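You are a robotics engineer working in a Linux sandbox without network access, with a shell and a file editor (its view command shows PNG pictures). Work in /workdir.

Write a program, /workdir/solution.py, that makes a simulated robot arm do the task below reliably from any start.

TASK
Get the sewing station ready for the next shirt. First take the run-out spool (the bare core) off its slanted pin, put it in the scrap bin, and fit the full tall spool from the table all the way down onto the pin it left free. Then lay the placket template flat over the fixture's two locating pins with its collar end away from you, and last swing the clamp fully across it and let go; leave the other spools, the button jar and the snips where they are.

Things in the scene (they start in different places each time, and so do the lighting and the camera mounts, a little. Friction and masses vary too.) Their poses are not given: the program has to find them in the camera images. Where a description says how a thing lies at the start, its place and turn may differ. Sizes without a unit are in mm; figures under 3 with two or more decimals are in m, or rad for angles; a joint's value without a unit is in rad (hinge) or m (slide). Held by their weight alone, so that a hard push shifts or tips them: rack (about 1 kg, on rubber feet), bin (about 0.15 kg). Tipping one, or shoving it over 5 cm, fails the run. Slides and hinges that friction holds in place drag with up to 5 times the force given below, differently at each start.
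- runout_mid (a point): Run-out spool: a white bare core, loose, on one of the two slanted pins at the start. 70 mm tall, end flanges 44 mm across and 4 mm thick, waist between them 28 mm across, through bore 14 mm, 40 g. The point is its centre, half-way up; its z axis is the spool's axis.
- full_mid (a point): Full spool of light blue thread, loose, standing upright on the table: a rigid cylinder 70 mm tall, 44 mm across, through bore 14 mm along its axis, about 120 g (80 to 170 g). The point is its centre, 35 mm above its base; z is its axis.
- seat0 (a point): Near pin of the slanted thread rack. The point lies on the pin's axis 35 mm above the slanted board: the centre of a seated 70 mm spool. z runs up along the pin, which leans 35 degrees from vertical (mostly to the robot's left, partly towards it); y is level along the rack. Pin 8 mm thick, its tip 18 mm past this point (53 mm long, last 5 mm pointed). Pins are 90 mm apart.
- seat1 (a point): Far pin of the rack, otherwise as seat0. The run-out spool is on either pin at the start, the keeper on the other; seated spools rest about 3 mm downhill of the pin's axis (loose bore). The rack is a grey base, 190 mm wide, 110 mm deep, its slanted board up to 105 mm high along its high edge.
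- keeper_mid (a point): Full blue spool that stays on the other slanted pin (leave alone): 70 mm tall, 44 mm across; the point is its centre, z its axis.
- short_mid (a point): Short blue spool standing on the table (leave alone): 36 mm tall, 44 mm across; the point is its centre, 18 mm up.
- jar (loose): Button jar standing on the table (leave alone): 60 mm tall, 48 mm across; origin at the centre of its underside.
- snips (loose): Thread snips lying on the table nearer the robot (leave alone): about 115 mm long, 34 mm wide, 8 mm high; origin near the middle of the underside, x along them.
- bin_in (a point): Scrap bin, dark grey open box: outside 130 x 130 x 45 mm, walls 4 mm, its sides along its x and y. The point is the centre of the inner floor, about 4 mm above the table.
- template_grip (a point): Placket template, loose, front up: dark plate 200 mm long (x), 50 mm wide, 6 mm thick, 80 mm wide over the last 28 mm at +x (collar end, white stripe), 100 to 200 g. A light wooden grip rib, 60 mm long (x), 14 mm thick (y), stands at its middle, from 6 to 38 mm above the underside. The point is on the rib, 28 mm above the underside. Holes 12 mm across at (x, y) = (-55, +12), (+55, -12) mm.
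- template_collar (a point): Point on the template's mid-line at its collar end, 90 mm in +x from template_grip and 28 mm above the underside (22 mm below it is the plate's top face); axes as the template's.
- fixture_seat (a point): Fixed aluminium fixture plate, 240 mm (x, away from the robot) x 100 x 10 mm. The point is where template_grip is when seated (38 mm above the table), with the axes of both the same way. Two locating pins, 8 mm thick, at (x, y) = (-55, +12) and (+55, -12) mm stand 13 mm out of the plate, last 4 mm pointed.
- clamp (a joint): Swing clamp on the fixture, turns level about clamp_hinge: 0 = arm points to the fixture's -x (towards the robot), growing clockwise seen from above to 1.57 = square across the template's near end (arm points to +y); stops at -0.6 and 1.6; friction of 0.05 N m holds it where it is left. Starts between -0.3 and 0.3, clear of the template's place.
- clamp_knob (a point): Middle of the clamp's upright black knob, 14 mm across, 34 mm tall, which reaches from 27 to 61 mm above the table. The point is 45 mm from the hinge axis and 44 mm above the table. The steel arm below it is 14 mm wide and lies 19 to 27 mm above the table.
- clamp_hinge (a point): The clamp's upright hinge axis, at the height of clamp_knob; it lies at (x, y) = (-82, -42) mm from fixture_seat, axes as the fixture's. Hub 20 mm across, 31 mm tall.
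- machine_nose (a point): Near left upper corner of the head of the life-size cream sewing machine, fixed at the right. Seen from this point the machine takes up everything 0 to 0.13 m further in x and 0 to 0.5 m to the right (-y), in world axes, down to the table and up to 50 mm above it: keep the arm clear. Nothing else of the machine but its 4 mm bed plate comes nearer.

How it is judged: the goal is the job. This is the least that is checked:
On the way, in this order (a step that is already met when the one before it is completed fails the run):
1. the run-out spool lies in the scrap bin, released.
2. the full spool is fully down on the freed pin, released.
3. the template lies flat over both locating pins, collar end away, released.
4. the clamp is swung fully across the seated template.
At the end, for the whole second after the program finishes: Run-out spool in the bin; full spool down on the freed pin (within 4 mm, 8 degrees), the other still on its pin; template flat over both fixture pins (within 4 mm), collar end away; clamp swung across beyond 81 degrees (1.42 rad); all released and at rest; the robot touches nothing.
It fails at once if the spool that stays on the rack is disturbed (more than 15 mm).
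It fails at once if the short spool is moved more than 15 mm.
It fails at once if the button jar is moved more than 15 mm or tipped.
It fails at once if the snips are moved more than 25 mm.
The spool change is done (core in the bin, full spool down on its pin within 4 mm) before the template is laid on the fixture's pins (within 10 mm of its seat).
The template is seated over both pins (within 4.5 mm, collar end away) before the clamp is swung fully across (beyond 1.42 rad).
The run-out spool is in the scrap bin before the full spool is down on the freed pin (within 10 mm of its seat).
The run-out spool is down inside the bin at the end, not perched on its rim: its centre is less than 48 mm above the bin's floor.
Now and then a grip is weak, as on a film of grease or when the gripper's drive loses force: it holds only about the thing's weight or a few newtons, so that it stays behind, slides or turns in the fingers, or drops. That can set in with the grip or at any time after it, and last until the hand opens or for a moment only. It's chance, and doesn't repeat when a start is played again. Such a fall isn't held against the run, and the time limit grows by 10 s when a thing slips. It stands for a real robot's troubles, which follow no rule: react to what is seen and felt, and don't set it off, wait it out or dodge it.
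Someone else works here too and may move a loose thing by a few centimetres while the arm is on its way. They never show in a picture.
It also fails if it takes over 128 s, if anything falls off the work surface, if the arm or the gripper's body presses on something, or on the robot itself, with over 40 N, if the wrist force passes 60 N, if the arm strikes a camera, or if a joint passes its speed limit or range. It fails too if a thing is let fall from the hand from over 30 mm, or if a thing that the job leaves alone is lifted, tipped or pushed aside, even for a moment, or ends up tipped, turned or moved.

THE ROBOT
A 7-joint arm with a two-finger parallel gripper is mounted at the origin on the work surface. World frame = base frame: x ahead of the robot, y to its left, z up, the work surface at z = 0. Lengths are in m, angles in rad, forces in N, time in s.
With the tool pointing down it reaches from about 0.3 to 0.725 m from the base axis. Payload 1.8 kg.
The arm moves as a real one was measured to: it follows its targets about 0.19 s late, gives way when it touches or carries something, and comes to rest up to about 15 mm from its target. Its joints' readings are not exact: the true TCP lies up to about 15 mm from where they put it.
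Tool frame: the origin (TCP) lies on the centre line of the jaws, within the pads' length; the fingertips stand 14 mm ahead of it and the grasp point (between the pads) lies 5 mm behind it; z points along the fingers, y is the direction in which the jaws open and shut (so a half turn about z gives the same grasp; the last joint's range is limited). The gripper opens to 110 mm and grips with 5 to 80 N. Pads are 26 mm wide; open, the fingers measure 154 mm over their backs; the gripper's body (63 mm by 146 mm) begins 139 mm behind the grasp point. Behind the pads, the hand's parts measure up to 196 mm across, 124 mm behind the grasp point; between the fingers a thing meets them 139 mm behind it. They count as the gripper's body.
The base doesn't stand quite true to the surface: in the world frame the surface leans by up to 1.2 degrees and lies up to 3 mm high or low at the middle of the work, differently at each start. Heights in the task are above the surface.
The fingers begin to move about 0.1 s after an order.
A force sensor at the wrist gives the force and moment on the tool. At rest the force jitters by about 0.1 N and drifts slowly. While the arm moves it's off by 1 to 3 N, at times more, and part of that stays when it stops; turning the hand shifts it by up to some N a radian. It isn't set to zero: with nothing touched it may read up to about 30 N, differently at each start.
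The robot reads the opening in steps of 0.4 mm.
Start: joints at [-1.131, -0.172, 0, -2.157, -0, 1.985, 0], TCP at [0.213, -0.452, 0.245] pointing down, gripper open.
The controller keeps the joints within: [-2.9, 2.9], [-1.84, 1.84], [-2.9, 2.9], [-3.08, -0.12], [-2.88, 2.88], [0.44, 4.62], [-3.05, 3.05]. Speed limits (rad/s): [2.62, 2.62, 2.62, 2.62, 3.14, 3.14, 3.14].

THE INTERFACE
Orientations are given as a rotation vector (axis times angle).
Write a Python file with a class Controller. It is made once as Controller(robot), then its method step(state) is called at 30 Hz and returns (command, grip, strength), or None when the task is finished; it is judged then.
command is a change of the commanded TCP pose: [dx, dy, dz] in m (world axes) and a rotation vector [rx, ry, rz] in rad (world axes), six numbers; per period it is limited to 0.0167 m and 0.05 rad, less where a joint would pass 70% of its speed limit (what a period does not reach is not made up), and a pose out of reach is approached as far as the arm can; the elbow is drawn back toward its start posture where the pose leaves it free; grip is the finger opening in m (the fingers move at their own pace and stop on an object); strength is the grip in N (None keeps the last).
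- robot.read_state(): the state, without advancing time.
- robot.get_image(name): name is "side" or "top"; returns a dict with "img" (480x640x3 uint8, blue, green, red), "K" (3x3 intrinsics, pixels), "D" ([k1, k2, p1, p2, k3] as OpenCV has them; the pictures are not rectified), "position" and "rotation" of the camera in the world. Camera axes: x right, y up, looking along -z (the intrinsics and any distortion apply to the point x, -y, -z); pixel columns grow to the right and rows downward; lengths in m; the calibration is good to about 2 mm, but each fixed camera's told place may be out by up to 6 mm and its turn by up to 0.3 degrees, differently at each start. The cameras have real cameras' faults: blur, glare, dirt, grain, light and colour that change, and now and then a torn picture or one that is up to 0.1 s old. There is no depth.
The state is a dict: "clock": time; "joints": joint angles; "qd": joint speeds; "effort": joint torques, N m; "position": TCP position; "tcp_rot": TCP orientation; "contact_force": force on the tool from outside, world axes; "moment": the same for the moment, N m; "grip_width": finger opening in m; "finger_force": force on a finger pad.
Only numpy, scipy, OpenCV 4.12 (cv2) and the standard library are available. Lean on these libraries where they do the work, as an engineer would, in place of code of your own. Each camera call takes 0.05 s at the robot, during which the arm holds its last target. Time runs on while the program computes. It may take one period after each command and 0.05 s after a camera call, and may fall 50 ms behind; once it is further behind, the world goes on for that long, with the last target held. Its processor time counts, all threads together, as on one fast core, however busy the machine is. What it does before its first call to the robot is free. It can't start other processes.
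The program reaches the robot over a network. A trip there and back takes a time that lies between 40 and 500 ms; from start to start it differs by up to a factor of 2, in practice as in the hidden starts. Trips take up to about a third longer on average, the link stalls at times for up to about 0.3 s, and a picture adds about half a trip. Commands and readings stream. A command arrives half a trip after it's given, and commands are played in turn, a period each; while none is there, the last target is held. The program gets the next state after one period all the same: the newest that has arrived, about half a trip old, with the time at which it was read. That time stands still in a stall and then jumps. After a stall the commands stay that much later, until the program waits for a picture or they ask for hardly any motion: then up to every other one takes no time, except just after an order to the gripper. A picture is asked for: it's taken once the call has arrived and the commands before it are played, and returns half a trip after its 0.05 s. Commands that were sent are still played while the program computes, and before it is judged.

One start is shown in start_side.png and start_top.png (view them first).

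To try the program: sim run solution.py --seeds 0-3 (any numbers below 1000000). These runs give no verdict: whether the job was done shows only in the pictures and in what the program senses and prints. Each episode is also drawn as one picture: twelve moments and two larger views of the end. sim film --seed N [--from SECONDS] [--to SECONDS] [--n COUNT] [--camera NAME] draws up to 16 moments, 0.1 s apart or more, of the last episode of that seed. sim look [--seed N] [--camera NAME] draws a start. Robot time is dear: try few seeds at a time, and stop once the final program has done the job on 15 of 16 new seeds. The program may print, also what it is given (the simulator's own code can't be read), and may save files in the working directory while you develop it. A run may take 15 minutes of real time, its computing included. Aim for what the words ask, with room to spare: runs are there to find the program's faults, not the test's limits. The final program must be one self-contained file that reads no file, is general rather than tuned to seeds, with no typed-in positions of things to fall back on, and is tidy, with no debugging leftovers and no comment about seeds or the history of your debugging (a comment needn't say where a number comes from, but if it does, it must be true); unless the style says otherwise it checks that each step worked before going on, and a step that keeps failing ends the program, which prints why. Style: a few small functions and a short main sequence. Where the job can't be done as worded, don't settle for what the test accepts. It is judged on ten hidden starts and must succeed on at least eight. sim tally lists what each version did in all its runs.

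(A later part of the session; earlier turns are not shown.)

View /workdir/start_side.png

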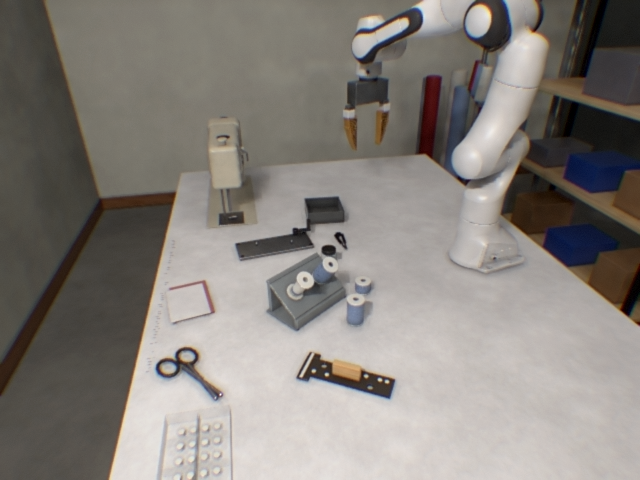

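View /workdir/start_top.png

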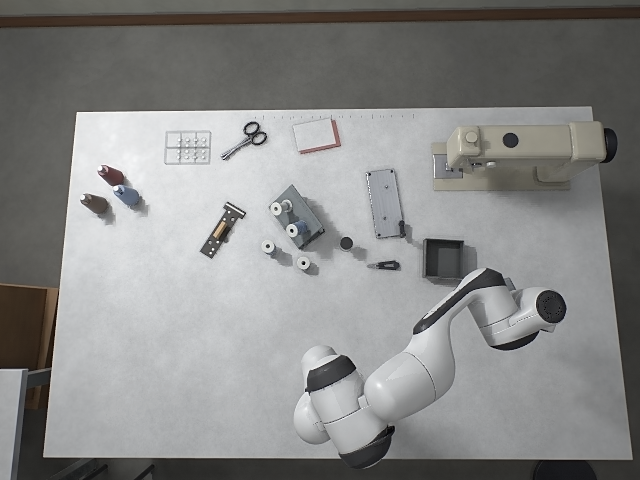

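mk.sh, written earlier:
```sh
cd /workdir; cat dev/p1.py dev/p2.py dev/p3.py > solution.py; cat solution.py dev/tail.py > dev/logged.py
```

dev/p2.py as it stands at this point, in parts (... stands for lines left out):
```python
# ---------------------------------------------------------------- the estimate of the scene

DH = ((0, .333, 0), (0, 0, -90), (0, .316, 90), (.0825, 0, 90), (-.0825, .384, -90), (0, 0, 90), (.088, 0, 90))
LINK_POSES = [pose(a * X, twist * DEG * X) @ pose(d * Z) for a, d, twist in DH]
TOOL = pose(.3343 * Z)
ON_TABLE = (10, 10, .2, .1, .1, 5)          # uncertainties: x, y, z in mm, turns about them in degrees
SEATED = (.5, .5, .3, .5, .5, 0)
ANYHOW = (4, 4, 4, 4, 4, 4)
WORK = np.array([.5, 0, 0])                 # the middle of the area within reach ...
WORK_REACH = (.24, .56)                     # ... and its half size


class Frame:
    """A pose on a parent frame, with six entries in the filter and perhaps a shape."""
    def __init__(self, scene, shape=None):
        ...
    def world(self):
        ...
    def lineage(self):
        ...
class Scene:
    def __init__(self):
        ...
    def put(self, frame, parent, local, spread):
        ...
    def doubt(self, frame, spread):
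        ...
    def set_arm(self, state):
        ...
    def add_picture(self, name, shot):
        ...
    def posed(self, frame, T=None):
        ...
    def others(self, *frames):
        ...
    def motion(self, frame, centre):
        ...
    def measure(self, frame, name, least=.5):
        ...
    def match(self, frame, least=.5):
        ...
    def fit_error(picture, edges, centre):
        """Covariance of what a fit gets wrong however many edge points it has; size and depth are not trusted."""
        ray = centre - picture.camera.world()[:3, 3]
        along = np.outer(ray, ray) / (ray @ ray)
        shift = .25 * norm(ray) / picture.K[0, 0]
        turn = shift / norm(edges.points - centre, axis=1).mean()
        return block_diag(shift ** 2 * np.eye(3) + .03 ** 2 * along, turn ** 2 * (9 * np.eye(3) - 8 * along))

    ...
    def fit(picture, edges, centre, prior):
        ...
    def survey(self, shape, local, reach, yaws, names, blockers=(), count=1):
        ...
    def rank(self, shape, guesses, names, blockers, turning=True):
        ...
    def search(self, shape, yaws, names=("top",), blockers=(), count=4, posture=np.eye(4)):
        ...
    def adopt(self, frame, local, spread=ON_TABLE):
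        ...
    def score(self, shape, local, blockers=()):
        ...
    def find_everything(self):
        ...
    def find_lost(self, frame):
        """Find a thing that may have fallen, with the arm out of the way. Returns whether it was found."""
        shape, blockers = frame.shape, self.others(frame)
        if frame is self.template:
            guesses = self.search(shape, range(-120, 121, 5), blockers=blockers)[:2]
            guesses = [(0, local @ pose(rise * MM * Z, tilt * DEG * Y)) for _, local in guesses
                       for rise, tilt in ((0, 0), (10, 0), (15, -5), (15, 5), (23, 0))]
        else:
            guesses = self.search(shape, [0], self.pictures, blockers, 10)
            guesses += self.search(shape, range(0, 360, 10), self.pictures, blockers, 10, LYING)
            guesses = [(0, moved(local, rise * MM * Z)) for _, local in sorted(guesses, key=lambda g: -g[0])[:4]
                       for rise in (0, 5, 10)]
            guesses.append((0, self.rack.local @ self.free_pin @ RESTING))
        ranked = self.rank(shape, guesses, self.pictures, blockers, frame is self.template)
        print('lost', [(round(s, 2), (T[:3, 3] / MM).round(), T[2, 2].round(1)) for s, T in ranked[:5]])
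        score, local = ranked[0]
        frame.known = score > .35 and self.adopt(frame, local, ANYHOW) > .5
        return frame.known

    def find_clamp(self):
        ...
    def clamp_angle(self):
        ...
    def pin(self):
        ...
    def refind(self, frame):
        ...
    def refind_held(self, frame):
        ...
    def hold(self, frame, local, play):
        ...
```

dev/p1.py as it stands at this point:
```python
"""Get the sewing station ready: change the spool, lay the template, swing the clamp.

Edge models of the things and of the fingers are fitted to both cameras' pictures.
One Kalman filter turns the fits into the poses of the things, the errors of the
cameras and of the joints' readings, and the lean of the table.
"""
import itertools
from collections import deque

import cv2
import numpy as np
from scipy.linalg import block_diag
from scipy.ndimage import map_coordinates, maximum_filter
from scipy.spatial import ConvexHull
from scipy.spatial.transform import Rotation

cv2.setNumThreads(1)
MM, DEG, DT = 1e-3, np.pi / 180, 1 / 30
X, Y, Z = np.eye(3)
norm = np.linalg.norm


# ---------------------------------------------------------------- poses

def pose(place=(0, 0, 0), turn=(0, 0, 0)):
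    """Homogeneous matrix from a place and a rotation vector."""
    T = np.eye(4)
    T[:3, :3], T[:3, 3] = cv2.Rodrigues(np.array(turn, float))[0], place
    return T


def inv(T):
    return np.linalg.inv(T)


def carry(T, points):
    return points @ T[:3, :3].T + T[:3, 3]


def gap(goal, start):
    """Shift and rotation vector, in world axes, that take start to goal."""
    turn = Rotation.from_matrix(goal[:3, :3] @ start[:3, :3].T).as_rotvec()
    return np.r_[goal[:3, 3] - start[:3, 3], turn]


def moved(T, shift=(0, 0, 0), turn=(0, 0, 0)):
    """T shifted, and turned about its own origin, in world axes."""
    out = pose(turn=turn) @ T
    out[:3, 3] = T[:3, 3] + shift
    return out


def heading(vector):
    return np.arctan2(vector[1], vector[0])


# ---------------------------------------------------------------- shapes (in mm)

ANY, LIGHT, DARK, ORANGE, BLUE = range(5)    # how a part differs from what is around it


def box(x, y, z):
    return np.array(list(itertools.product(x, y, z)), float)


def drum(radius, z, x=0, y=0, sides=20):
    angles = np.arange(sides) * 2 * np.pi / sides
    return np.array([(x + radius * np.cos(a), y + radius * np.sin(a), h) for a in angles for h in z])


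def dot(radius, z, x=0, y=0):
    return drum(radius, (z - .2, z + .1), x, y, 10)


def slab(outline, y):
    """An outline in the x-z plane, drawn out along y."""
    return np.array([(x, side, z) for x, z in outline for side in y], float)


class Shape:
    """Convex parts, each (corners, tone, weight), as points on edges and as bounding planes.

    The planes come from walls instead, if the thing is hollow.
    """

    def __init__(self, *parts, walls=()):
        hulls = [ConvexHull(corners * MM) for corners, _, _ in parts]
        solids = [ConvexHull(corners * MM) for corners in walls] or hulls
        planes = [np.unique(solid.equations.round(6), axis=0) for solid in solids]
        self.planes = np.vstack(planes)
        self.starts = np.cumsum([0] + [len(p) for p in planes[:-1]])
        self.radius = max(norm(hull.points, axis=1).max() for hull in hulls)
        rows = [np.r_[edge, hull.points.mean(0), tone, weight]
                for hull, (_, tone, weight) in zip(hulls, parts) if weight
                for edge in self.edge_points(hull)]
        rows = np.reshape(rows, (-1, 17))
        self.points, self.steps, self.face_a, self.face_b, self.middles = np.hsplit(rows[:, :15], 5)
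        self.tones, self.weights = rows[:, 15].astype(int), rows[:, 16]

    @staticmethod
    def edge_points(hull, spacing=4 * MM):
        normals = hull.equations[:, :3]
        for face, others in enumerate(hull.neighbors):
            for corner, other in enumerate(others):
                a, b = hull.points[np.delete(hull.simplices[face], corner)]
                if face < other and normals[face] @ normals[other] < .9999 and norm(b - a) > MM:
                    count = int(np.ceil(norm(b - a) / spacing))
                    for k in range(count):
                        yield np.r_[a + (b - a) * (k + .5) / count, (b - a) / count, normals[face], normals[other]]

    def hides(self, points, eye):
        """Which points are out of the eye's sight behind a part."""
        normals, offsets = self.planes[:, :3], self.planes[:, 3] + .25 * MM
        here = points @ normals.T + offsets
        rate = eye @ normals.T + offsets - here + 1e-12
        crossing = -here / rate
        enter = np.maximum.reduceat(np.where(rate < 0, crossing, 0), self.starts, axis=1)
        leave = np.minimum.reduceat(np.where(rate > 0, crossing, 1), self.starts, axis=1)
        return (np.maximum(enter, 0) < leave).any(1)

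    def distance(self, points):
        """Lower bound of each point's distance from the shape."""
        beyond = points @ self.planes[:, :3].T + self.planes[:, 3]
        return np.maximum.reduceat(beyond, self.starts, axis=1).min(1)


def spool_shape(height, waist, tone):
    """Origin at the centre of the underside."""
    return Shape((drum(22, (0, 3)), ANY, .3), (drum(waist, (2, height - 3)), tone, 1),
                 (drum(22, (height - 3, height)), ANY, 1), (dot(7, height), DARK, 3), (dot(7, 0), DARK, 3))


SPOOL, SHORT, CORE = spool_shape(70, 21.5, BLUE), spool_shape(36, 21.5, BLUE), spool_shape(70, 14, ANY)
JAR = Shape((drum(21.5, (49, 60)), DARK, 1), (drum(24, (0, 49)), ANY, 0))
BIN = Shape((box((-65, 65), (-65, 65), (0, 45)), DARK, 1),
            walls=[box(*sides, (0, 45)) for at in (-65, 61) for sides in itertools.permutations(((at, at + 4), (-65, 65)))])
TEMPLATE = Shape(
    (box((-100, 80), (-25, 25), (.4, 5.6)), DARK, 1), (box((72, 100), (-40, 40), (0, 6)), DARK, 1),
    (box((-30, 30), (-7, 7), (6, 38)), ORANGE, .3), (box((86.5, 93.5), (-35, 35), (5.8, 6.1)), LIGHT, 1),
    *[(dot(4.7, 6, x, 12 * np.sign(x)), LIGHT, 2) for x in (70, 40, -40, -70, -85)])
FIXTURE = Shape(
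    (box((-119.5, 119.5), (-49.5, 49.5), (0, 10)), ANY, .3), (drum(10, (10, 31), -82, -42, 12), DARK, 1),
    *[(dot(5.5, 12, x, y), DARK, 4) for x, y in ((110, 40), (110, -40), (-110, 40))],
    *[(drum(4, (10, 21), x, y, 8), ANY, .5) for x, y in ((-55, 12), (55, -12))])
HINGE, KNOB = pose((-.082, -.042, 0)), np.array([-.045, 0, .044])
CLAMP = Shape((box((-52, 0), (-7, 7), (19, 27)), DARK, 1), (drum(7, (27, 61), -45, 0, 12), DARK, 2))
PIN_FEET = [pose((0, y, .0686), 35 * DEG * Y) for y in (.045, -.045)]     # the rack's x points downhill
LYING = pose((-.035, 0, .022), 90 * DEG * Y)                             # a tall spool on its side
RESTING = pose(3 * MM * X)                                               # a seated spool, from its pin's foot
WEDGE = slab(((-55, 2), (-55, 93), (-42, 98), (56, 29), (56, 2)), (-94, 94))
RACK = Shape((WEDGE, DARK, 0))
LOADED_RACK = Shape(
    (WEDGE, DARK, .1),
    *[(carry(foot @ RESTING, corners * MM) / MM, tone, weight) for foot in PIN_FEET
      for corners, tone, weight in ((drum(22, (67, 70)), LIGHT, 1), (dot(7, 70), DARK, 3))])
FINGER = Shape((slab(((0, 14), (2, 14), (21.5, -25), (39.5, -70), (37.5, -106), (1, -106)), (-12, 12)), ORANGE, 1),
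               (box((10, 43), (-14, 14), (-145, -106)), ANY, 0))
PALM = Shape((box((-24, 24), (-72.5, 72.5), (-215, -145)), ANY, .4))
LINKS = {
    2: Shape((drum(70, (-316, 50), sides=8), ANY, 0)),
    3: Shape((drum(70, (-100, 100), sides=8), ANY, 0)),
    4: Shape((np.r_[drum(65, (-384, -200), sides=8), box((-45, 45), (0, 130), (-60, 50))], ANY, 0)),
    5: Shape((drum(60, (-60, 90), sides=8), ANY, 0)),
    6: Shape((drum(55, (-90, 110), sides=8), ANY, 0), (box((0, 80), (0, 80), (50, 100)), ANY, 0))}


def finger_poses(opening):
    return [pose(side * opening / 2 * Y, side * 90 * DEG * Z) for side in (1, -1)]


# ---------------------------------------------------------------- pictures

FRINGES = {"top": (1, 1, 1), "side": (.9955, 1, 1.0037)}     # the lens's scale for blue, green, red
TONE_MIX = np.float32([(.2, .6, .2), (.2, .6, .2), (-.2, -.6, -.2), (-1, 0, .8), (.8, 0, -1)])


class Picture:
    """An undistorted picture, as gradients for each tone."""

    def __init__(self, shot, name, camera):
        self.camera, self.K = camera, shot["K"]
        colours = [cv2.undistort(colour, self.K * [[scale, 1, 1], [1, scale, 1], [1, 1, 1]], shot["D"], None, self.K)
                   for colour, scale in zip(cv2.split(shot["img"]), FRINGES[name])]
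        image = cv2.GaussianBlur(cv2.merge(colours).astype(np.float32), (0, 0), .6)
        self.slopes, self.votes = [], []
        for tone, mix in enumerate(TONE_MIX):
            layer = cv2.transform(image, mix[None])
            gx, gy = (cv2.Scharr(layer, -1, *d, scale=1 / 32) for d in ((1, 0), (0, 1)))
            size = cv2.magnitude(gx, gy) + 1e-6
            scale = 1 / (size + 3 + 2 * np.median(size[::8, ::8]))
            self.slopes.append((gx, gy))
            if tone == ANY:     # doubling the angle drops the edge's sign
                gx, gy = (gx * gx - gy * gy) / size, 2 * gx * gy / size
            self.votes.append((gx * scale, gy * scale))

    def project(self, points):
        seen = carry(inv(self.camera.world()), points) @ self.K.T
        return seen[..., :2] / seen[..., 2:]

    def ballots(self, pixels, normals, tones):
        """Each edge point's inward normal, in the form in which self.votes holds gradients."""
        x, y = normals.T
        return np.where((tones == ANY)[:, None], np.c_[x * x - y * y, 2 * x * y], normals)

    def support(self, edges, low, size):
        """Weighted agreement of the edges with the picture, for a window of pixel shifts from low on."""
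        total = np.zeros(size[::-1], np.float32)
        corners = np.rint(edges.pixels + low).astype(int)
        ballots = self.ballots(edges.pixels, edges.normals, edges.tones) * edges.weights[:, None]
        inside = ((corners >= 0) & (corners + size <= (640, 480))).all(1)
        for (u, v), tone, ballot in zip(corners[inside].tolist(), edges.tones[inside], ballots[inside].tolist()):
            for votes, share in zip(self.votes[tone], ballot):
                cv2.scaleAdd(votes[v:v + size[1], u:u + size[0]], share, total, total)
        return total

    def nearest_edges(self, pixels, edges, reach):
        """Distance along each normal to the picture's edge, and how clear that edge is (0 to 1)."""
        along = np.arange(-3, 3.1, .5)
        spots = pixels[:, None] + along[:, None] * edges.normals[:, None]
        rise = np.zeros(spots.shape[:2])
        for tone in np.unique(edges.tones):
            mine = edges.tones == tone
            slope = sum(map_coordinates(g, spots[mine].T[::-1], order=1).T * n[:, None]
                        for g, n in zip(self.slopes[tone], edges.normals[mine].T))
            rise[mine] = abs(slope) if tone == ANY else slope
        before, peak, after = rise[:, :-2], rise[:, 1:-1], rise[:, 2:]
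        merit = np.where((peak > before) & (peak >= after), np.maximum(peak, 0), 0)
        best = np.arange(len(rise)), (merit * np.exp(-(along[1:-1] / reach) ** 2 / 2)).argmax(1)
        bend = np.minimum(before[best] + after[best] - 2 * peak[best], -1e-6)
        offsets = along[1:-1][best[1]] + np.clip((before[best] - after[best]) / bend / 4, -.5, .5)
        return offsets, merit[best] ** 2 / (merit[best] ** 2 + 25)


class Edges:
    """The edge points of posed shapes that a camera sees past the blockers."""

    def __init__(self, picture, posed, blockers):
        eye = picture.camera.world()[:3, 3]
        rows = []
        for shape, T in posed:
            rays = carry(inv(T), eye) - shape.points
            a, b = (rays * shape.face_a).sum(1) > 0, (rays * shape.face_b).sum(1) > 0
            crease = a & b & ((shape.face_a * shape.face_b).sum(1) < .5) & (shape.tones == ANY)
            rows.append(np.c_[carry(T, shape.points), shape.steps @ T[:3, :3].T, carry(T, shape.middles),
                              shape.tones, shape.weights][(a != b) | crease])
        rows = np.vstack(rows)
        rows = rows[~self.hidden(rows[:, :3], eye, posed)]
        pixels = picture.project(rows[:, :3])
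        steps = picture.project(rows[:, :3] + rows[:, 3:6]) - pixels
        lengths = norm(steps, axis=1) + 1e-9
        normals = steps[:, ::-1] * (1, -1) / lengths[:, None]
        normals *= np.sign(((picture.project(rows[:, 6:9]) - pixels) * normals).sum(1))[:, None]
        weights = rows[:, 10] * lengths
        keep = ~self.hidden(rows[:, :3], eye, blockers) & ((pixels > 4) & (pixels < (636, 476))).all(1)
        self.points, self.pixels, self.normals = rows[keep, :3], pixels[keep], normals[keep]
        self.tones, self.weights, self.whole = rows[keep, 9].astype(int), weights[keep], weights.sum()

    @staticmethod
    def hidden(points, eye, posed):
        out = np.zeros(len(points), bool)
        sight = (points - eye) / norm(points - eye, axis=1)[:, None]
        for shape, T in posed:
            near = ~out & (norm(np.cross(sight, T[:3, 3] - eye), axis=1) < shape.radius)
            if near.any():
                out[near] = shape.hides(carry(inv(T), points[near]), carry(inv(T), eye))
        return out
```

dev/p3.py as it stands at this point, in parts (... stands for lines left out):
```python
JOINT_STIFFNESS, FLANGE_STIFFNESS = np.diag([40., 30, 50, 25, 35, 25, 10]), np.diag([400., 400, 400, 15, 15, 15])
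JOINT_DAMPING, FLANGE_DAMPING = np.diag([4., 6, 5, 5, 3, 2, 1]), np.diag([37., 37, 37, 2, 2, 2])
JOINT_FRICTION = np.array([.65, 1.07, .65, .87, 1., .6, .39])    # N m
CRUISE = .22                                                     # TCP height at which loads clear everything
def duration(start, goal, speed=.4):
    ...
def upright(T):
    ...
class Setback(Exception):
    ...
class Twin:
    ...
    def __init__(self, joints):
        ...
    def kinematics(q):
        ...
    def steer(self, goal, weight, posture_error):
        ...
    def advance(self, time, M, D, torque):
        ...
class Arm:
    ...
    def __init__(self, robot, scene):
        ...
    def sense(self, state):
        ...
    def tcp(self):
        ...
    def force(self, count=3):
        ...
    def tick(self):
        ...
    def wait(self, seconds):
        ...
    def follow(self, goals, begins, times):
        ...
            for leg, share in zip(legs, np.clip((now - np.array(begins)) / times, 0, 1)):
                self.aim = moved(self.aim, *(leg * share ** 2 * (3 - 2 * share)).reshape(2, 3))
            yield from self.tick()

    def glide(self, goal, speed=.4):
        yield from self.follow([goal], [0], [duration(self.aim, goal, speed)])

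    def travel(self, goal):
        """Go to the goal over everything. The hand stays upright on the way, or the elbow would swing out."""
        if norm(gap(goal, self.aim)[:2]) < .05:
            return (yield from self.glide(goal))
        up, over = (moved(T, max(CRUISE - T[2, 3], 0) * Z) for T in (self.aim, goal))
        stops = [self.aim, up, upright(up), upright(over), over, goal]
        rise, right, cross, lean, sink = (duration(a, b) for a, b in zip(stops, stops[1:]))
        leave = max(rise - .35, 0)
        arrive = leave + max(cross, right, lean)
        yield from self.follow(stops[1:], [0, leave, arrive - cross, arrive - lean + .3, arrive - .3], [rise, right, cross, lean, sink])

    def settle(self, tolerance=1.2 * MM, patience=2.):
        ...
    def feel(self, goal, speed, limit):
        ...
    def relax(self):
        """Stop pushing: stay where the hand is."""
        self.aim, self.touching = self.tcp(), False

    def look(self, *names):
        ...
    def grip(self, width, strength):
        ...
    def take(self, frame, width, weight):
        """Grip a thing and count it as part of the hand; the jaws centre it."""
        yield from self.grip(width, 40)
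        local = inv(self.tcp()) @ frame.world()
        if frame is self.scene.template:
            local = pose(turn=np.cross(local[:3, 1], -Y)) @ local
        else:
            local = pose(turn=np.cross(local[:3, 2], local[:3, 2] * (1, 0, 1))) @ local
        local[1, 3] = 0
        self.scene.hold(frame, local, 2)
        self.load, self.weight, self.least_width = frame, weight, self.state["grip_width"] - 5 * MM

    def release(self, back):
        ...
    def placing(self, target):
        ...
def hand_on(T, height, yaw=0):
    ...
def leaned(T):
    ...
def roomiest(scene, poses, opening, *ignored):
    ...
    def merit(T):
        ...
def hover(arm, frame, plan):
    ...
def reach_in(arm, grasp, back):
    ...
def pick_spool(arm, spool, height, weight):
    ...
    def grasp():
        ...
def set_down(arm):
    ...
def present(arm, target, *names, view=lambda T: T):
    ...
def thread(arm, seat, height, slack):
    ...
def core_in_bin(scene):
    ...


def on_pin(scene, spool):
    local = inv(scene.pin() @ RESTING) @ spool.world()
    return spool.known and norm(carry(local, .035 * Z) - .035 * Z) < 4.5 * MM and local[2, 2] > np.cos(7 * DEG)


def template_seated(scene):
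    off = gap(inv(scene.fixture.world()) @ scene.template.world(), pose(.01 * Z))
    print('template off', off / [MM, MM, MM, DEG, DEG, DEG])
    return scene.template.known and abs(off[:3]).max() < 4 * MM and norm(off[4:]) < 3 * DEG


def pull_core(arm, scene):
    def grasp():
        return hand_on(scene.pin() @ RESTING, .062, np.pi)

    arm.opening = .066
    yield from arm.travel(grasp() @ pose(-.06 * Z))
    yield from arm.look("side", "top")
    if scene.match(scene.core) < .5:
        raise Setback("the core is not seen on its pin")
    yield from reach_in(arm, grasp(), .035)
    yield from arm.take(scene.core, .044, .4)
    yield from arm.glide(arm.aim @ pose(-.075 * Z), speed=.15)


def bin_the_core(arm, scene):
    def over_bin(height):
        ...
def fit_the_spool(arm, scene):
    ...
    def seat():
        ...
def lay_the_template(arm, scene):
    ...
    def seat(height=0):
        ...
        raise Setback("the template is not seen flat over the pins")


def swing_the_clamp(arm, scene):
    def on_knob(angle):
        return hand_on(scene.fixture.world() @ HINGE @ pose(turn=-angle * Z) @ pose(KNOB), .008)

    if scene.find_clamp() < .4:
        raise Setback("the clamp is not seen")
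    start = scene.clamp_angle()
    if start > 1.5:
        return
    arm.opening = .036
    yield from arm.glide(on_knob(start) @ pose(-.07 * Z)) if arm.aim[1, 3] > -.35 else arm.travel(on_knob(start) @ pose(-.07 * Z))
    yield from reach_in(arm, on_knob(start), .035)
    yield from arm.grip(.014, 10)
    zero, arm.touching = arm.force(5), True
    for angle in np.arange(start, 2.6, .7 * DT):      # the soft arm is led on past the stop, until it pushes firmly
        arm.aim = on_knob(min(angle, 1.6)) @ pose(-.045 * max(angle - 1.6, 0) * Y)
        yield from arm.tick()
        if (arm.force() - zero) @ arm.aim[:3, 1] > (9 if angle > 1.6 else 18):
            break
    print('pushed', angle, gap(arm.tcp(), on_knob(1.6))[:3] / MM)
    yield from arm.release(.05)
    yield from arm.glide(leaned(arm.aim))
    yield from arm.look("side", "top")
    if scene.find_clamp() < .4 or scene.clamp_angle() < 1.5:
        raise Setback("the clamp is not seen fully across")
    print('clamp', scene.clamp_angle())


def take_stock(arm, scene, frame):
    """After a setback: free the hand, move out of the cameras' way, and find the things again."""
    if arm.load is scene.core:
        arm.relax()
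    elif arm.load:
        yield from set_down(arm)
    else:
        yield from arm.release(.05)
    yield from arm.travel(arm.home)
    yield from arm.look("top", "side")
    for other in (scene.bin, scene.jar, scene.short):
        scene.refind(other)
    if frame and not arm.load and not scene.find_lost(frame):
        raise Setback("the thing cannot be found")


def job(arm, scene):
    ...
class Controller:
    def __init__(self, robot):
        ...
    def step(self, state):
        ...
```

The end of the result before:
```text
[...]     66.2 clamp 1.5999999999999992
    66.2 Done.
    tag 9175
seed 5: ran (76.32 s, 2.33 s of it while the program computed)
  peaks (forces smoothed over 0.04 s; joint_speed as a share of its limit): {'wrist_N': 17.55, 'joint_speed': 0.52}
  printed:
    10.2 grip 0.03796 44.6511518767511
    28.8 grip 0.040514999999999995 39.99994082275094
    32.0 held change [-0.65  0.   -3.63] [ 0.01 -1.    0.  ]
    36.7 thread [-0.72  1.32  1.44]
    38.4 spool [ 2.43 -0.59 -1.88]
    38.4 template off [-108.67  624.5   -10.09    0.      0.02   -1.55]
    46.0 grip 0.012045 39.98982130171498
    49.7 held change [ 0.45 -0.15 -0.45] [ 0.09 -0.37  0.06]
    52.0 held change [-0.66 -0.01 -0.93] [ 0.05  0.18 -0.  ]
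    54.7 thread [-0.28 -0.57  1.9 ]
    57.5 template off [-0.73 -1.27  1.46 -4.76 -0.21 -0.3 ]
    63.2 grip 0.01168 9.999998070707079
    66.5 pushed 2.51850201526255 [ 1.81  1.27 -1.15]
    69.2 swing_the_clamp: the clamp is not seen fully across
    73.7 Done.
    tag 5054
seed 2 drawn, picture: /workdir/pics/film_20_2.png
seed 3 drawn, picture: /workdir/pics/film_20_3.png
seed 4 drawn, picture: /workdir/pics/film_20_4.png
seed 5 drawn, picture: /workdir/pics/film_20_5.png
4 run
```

```bash
cd /workdir; python3 dev/rv.py 9175 9 20; cp pics/P.png pics/P1.png;python3 dev/rv.py 3973 50 80; cp pics/S.png pics/S1.png; python3 dev/rv.py 5054 54 80; python3 -c "
import cv2,numpy as np;cv2.imwrite('pics/S.png',np.vstack([cv2.imread('pics/S1.png'),cv2.imread('pics/S.png')]))"; sim film --seed 4 --from 13 --to 18 --n 12
```

View /workdir/pics/P1.png

View /workdir/pics/S.png

```text
cpu 1.0286309340000033 0.0007789700000002675 jmax [0.9 0.6 0.6 2.4 0.6 2.5 2. ]
4 13.7 side hand/s 0.56 0.88 [-0.  -0.8] | bin/s 0.95 0.89 [-0.2 -0.2]
5 19.8 top 
cpu 0.5249592039999964 0.0 jmax [0.5 0.3 0.2 2.5 0.9 2.5 2. ]
16 52.7 side hand/s 0.50 0.65 [-0.1 -0.3]
17 53.0 top hand/t 0.59 0.30 [-0.2 -0.1] | template/s 0.58 0.94 [0.7 0.2] | template/t 0.90 0.52 [ 0.1 -0. ] | clamp/s 0.87 0.90 [-0.1  0.2] | clamp/t 0.69 0.87 [0.1 0.1]
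18 63.4 side hand/s 0.69 0.83 [0.4 0.2]
19 63.7 top hand/t 0.53 0.47 [0.  0.1] | clamp/s 0.50 0.94 [0. 0.]
cpu 0.8606147550000101 0.0 jmax [0.5 0.6 0.6 2.2 0.7 2.4 1.8]
17 58.1 side hand/s 0.65 0.59 [-0.3  0.2]
18 58.5 top hand/t 0.62 0.51 [0.  0.2] | template/s 0.76 1.00 [-0.  0.] | template/t 0.90 0.48 [0.9 0.4] | clamp/s 0.88 0.90 [-0.1  0.1] | clamp/t 0.75 0.87 [0.2 0.1]
19 69.7 side hand/s 0.84 0.82 [0.1 0.1]
20 70.1 top hand/t 0.53 0.54 [ 0.1 -0. ] | clamp/s 0.21 0.89 [0. 0.] | clamp/t 0.73 0.87 [ 0. -0.]
21 74.2 top 
22 74.6 side hand/s 0.68 0.96 [-0.1  0.9] | bin/t 0.82 1.00 [-0.2  0.1] | bin/s 0.97 0.91 [-0.1 -0.1] | jar/t 0.99 1.00 [0. 0.] | jar/s 0.99 1.00 [0. 0.] | short/t 0.94 1.00 [ 0.1 -0. ] | short/s 0.55 0.90 [0. 0.] | clamp/t 0.40 0.87 [0. 0.] | clamp/s 0.52 0.92 [-0.1  0.2]
picture: /workdir/pics/part_0_4.png
```

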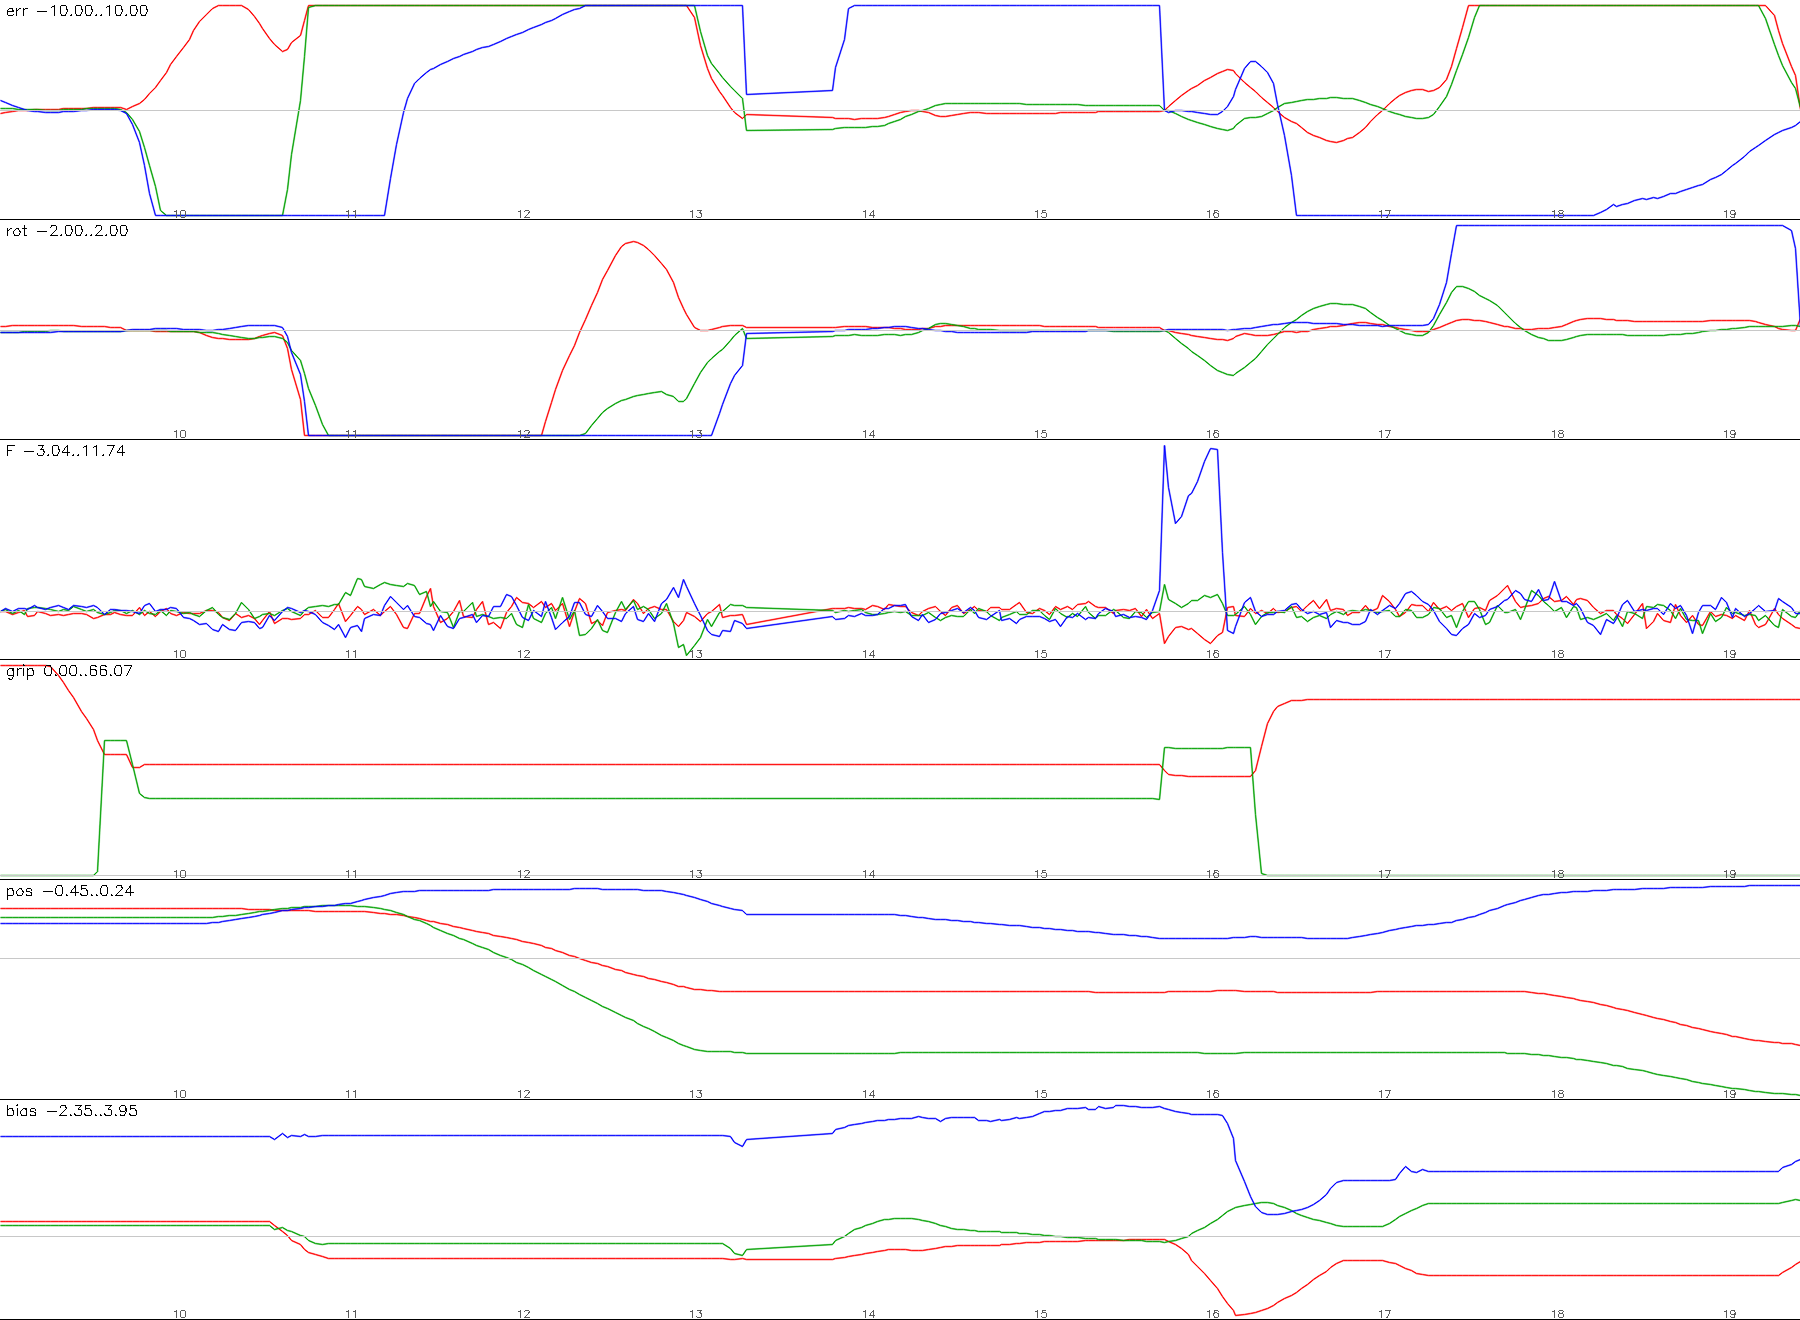

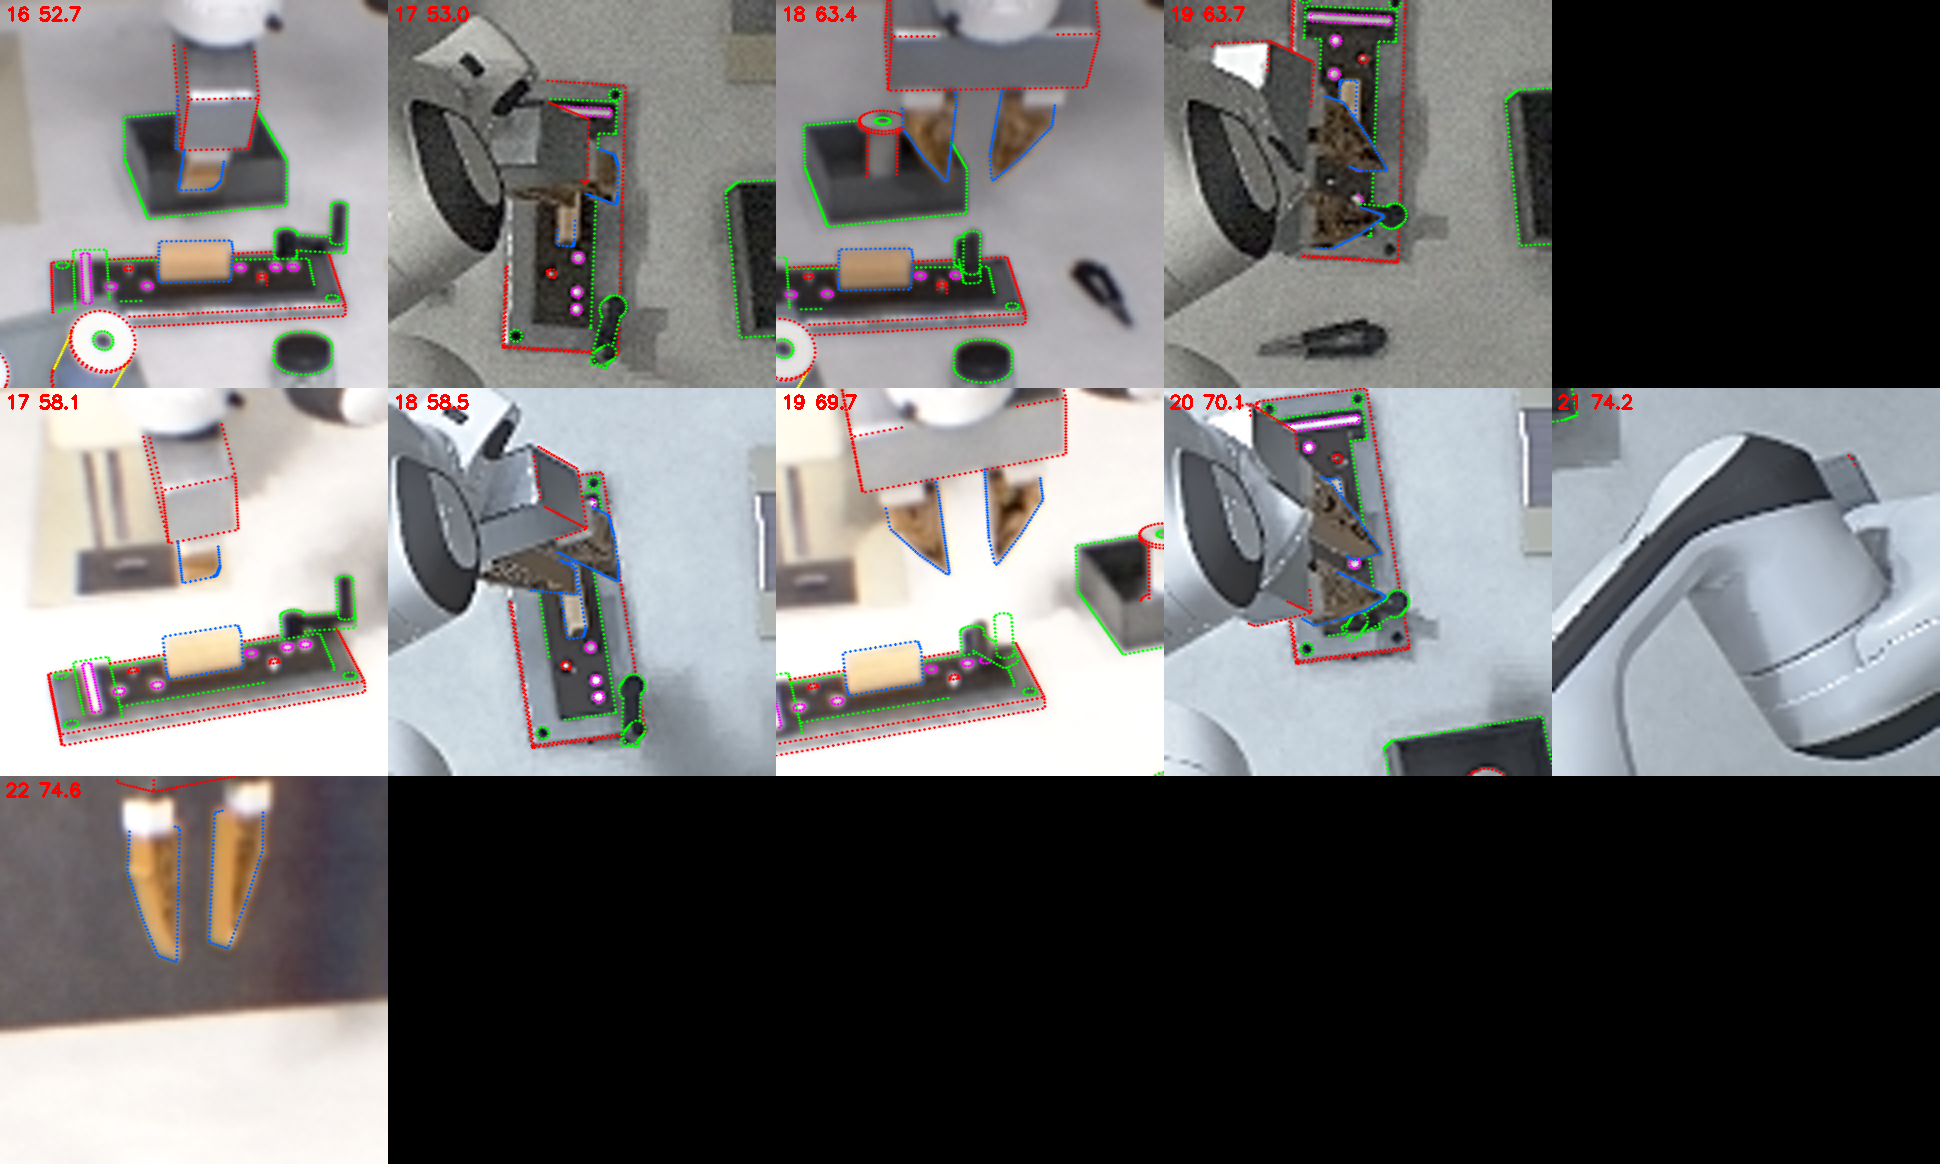

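```bash
cd /workdir; python3 - <<'E'
s=open('dev/p2.py').read()
a=s.index('        turn = shift / norm(edges');b=s.index('    @staticmethod\n    def fit(')
s=s[:a]+'''        scatter = np.cov(edges.points.T)
        lean = shift * (3 * np.eye(3) - 2.4 * along)
        return block_diag(shift ** 2 * np.eye(3) + .03 ** 2 * along,
                          lean @ inv(np.trace(scatter) * np.eye(3) - scatter) @ lean)

'''+s[b:]
s=s.replace("ANYHOW = (4, 4, 4, 4, 4, 4)","LET_GO = (3, 3, 4, 2, 2, 2)")
s=s.replace("local, ANYHOW)","local, LET_GO)")
open('dev/p2.py','w').write(s)
s=open('dev/p3.py').read()
s=s.replace("ANYHOW","LET_GO")
s=s.replace("self.aim, self.touching = self.tcp(), False","self.aim, self.touching, self.free_for = self.tcp(), False, 0")
s=s.replace("yield from self.grip(width, 40)","yield from self.grip(width, 15 if frame is self.scene.core else 35)")
s=s.replace('frame, weight, self.state["grip_width"] - 5 * MM','frame, weight, width / 2')
a=s.index('def template_seated');b=s.index('def pull_core')
s=s[:a]+'''def template_seated(scene):
    pins = np.c_[PINS, (0, 0)] * MM
    off = carry(inv(scene.fixture.world()) @ scene.template.world(), pins) - pins - .01 * Z
    if abs(off).max() < .05: print('template off', off.ravel() / MM)
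    return scene.template.known and norm(off[:, :2], axis=1).max() < 4 * MM and abs(off[:, 2]).max() < 6 * MM


'''+s[b:]
a=s.index('    if scene.find_clamp() < .4:');b=s.index('def take_stock')
s=s[:a]+'''    if scene.find_clamp() < .4:
        raise Setback("the clamp is not seen")
    start = scene.clamp_angle()
    arm.opening = .036
    yield from arm.travel(on_knob(start) @ pose(-.06 * Z), .14)
    yield from reach_in(arm, on_knob(start), .035)
    yield from arm.grip(.014, 10)
    zero, arm.touching = arm.force(5), True
    for angle in np.arange(start, 2.6, .7 * DT):      # the soft arm is led on past the stop, until it pushes firmly
        arm.aim = on_knob(min(angle, 1.6)) @ pose(-.045 * max(angle - 1.6, 0) * Y)
        yield from arm.tick()
        if (arm.force() - zero) @ arm.aim[:3, 1] > (9 if angle > 1.6 else 18):
            break
    print('pushed', angle, gap(arm.tcp(), on_knob(1.6))[:3] / MM, arm.state["grip_width"])
    short = (inv(on_knob(1.6)) @ arm.tcp())[1, 3]
    if short > 4 * MM or arm.state["grip_width"] < 7 * MM:
        raise Setback("the clamp did not come to its stop")
    yield from arm.release(.08)


'''+s[b:]
s=s.replace("def travel(self, goal):","def travel(self, goal, height=CRUISE):").replace("max(CRUISE - T[2, 3], 0)","max(height - T[2, 3], 0)")
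s=s.replace("on_knob(start) @ pose(-.06 * Z), .14)","on_knob(start) @ pose(-.06 * Z))").replace("def travel(self, goal, height=CRUISE):","def travel(self, goal):").replace("max(height - T[2, 3], 0)","max(CRUISE - T[2, 3], 0)")
open('dev/p3.py','w').write(s)
s=open('dev/p1.py').read()
s=s.replace("FIXTURE = Shape(","PINS = ((-55, 12), (55, -12))\nFIXTURE = Shape(").replace("for x, y in ((-55, 12), (55, -12))])","for x, y in PINS])")
open('dev/p1.py','w').write(s)
E
sh dev/mk.sh; sim run dev/logged.py --seeds 6-13 | grep -v -e drawn -e printed
```

```text
seed 6: ran (62.28 s, 1.96 s of it while the program computed)
  peaks (forces smoothed over 0.04 s; joint_speed as a share of its limit): {'wrist_N': 14.82, 'joint_speed': 0.49}
    8.8 grip 0.039785 15.078844909719393
    23.2 grip 0.04161 34.999814533887275
    25.7 held change [ 0.37  0.08 -2.73] [-0.03  0.31  0.  ]
    30.8 thread [1.11 1.15 0.67]
    32.4 spool [ 1.35 -0.61 -0.26]
    39.1 grip 0.012045 34.999403304627776
    42.1 held change [-0.39 -0.02 -1.55] [ 0.01 -0.02 -0.  ]
    44.4 held change [ 0.41 -0.02  0.52] [ 0.01 -0.69  0.  ]
    47.4 thread [ 0.71 -0.17  1.7 ]
    50.1 template off [ 1.03 -0.62  1.7   0.8  -1.62  2.96]
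    55.7 grip 0.01168 9.999855935020605
    59.4 pushed 2.447767009651951 [-0.02 -0.28 -1.79] 0.01241
    60.7 Done.
    tag 0779
seed 7: ran (61.62 s, 1.86 s of it while the program computed)
  peaks (forces smoothed over 0.04 s; joint_speed as a share of its limit): {'wrist_N': 14.56, 'joint_speed': 0.49}
    8.8 grip 0.04015 15.519725865460714
    22.4 grip 0.040514999999999995 34.99724052503423
    25.2 held change [-1.72 -0.04 -0.46] [ 0.01 -0.76 -0.  ]
    30.9 thread [ 0.14  1.35 -1.39]
    32.5 spool [ 1.71 -0.12 -0.69]
    38.7 grip 0.012045 34.993401812868115
    41.8 held change [-1.37 -0.08 -2.8 ] [ 0.03 -0.07 -0.03]
    44.0 held change [0.63 0.   2.62] [0.   0.23 0.02]
    46.8 thread [ 0.04 -1.36  0.55]
    49.3 template off [ 0.09 -1.09  2.62  0.12 -0.85  0.68]
    54.8 grip 0.01168 10.000076794016124
    58.6 pushed 2.5049020091275445 [1.29 1.85 0.26] 0.012045
    60.0 Done.
    tag 0576
seed 8: ran (67.58 s, 2.06 s of it while the program computed)
  peaks (forces smoothed over 0.04 s; joint_speed as a share of its limit): {'wrist_N': 14.7, 'joint_speed': 0.49}; upsets: ['bin was moved 16 mm at 13.7 s']
    10.0 grip 0.04015 15.000016365665942
    13.7 a thing was moved [ 0.01  0.01  0.    0.   -0.    0.  ]
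    26.1 grip 0.04453 0.004167723911905341
    28.5 held change [-0.95 -0.09  0.1 ] [-0.03 -0.37  0.  ]
    34.5 thread [ 1.24  1.49 -2.33]
    36.1 spool [ 1.3  -0.46 -1.12]
    43.4 grip 0.012045 34.99343551819038
    46.8 held change [-1.66 -0.19  0.58] [ 0.07 -0.21  0.01]
    49.3 held change [ 0.07  0.   -0.88] [0.01 0.14 0.02]
    52.6 thread [ 1.39 -0.27  1.2 ]
    55.3 template off [ 1.02 -0.54  0.64  0.87 -1.2   1.58]
    61.3 grip 0.01168 10.000060589923123
    64.6 pushed 2.5188138587944815 [ 2.04  1.4  -1.46] 0.01241
    66.0 Done.
    tag 6198
seed 9: ran (67.07 s, 2.05 s of it while the program computed)
  peaks (forces smoothed over 0.04 s; joint_speed as a share of its limit): {'wrist_N': 14.49, 'joint_speed': 0.48}; upsets: ['bin was moved 22 mm at 13.0 s']
    9.5 grip 0.04015 15.0000056202407
    13.3 a thing was moved [-0.02 -0.01  0.    0.   -0.    0.  ]
    25.7 grip 0.041245 34.98166040937576
    28.2 held change [-2.73  0.   -0.55] [-0.01 -1.6   0.  ]
    33.0 thread [ 0.14  2.43 -1.23]
    34.6 spool [ 2.65 -1.42 -1.62]
    41.3 grip 0.012045 34.9948620685916
    44.7 held change [-1.32 -0.21  0.01] [ 0.08 -0.65  0.02]
    47.0 held change [-0.46  0.01 -0.64] [-0.    0.49 -0.02]
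    51.1 thread [ 1.32 -0.01  2.24]
    53.8 template off [ 1.35 -0.03  1.56  1.27 -0.4   1.25]
    60.0 grip 0.01168 10.000211681544897
    63.8 pushed 2.5796211182972275 [ 3.47 -0.05 -1.33] 0.01241
    65.3 Done.
    tag 0987
seed 10: ran (64.44 s, 1.99 s of it while the program computed)
  peaks (forces smoothed over 0.04 s; joint_speed as a share of its limit): {'wrist_N': 13.21, 'joint_speed': 0.48}
    9.9 grip 0.039785 17.61576693289271
    24.5 grip 0.04088 34.99807500641481
    26.9 held change [-3.38 -0.03 -0.78] [ 0.   -1.49  0.  ]
    33.0 thread [ 1.41  0.92 -0.78]
    34.6 spool [ 1.54 -0.53 -0.33]
    41.7 grip 0.012045 34.98556466242462
    44.9 held change [ 0.13 -0.07  0.01] [ 0.03 -0.13  0.03]
    47.0 held change [ 0.54 -0.   -0.35] [ 0.    0.12 -0.01]
    50.2 thread [0.84 0.26 2.23]
    52.8 template off [ 0.2  -1.14  1.93  0.2  -1.15  1.64]
    58.3 grip 0.01168 9.999774994276205
    61.6 pushed 2.4399411536397992 [ 1.8   1.76 -0.33] 0.01241
    62.9 Done.
    tag 8804
seed 11: ran (86.83 s, 2.74 s of it while the program computed)
  peaks (forces smoothed over 0.04 s; joint_speed as a share of its limit): {'wrist_N': 14.89, 'joint_speed': 0.48}
    10.7 grip 0.039785 15.00882955936504
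    11.6 bin_the_core: it slipped out of the fingers
    16.6 lost [(1.09, array([ 92., 254.,  67.]), 0.8), (0.59, array([-90., -52.,   0.]), 1.0), (0.58, array([  6., -14.,   0.]), 1.0), (0.5, array([  6., -12.,   5.]), 1.0), (0.39, array([-90., -52.,   5.]), 1.0)]
    26.2 grip 0.0365 15.000000223517418
    42.6 grip 0.040514999999999995 34.999846786513444
    45.1 held change [-1.22  0.09 -0.78] [ 0.02 -1.11  0.  ]
    51.6 thread [ 1.54  0.17 -0.46]
    53.3 spool [ 1.87  0.74 -0.5 ]
    60.7 grip 0.012045 34.99661350438032
    64.6 held change [-1.33  0.08 -2.06] [-0.01 -0.23 -0.01]
    67.4 held change [ 1.22 -0.01 -0.1 ] [ 0.01  0.26 -0.01]
    70.7 thread [ 2.08 -0.05  1.49]
    73.5 template off [ 1.77 -0.24 -1.23  1.41 -1.6   2.39]
    79.8 grip 0.011314999999999999 10.000285231162707
    83.8 pushed 2.4737750673289263 [ 0.96  0.3  -0.77] 0.01168
    85.2 Done.
    tag 6970
seed 12: ran (78.03 s, 2.92 s of it while the program computed)
  peaks (forces smoothed over 0.04 s; joint_speed as a share of its limit): {'wrist_N': 13.47, 'joint_speed': 0.48}
    9.4 grip 0.04015 15.588835274954818
    24.0 grip 0.04088 34.98602211171587
    24.7 fit_the_spool: it slipped out of the fingers
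    28.4 lost [(1.06, array([-34.,  -6.,   0.]), 1.0), (0.84, array([-34.,  -2.,   5.]), 1.0), (0.51, array([-98., -58.,   5.]), 1.0), (0.49, array([-34.,  -2.,  10.]), 1.0), (0.49, array([-98., -58.,   0.]), 1.0)]
    36.1 grip 0.040514999999999995 35.00000255756558
    38.9 held change [-7.98  0.07 -2.59] [ 0.04 -5.58  0.  ]
    40.4 held change [ 1.69 -0.02  1.44] [0.02 1.67 0.  ]
    44.6 thread [-0.02  0.33  0.81]
    46.1 spool [ 2.43 -0.71 -0.08]
    53.8 grip 0.01168 34.99522512459521
    57.9 held change [-0.79 -0.01 -0.33] [ 0.01 -0.37 -0.03]
    60.0 held change [ 0.45 -0.01  0.91] [0.01 0.42 0.01]
    62.9 thread [ 0.84 -0.39  1.53]
    65.6 template off [ 0.91 -0.26  0.68  0.87 -0.37  2.55]
    71.4 grip 0.011314999999999999 9.999177293892778
    74.9 pushed 2.431405204022481 [ 0.5   1.37 -1.52] 0.01168
    76.4 Done.
    tag 4235
seed 13: ran (67.07 s, 2.13 s of it while the program computed)
  peaks (forces smoothed over 0.04 s; joint_speed as a share of its limit): {'wrist_N': 13.58, 'joint_speed': 0.48}; upsets: ['bin was moved 32 mm at 12.7 s']
    9.9 grip 0.039785 17.523363685002096
    13.2 a thing was moved [-0.02 -0.03 -0.    0.   -0.    0.  ]
    25.7 grip 0.040514999999999995 34.99978607137791
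    28.0 held change [ 4.34  0.13 -3.22] [0.05 3.51 0.  ]
    33.1 thread [ 0.33 -0.24  1.21]
    34.8 spool [ 2.56  0.37 -1.1 ]
    43.4 grip 0.012045 34.999386193018154
    46.6 held change [ 0.73 -0.22 -0.58] [0.09 0.06 0.05]
    48.9 held change [-0.76  0.   -0.49] [ 0.    0.07 -0.02]
    51.9 thread [ 0.67 -0.47  0.73]
    54.5 template off [ 0.4  -0.67  0.73  0.22 -1.48 -0.1 ]
    60.3 grip 0.011314999999999999 10.000175776822289
    63.8 pushed 2.490457448617864 [2.07 1.14 0.3 ] 0.01168
    65.3 Done.
    tag 9523
8 run
```

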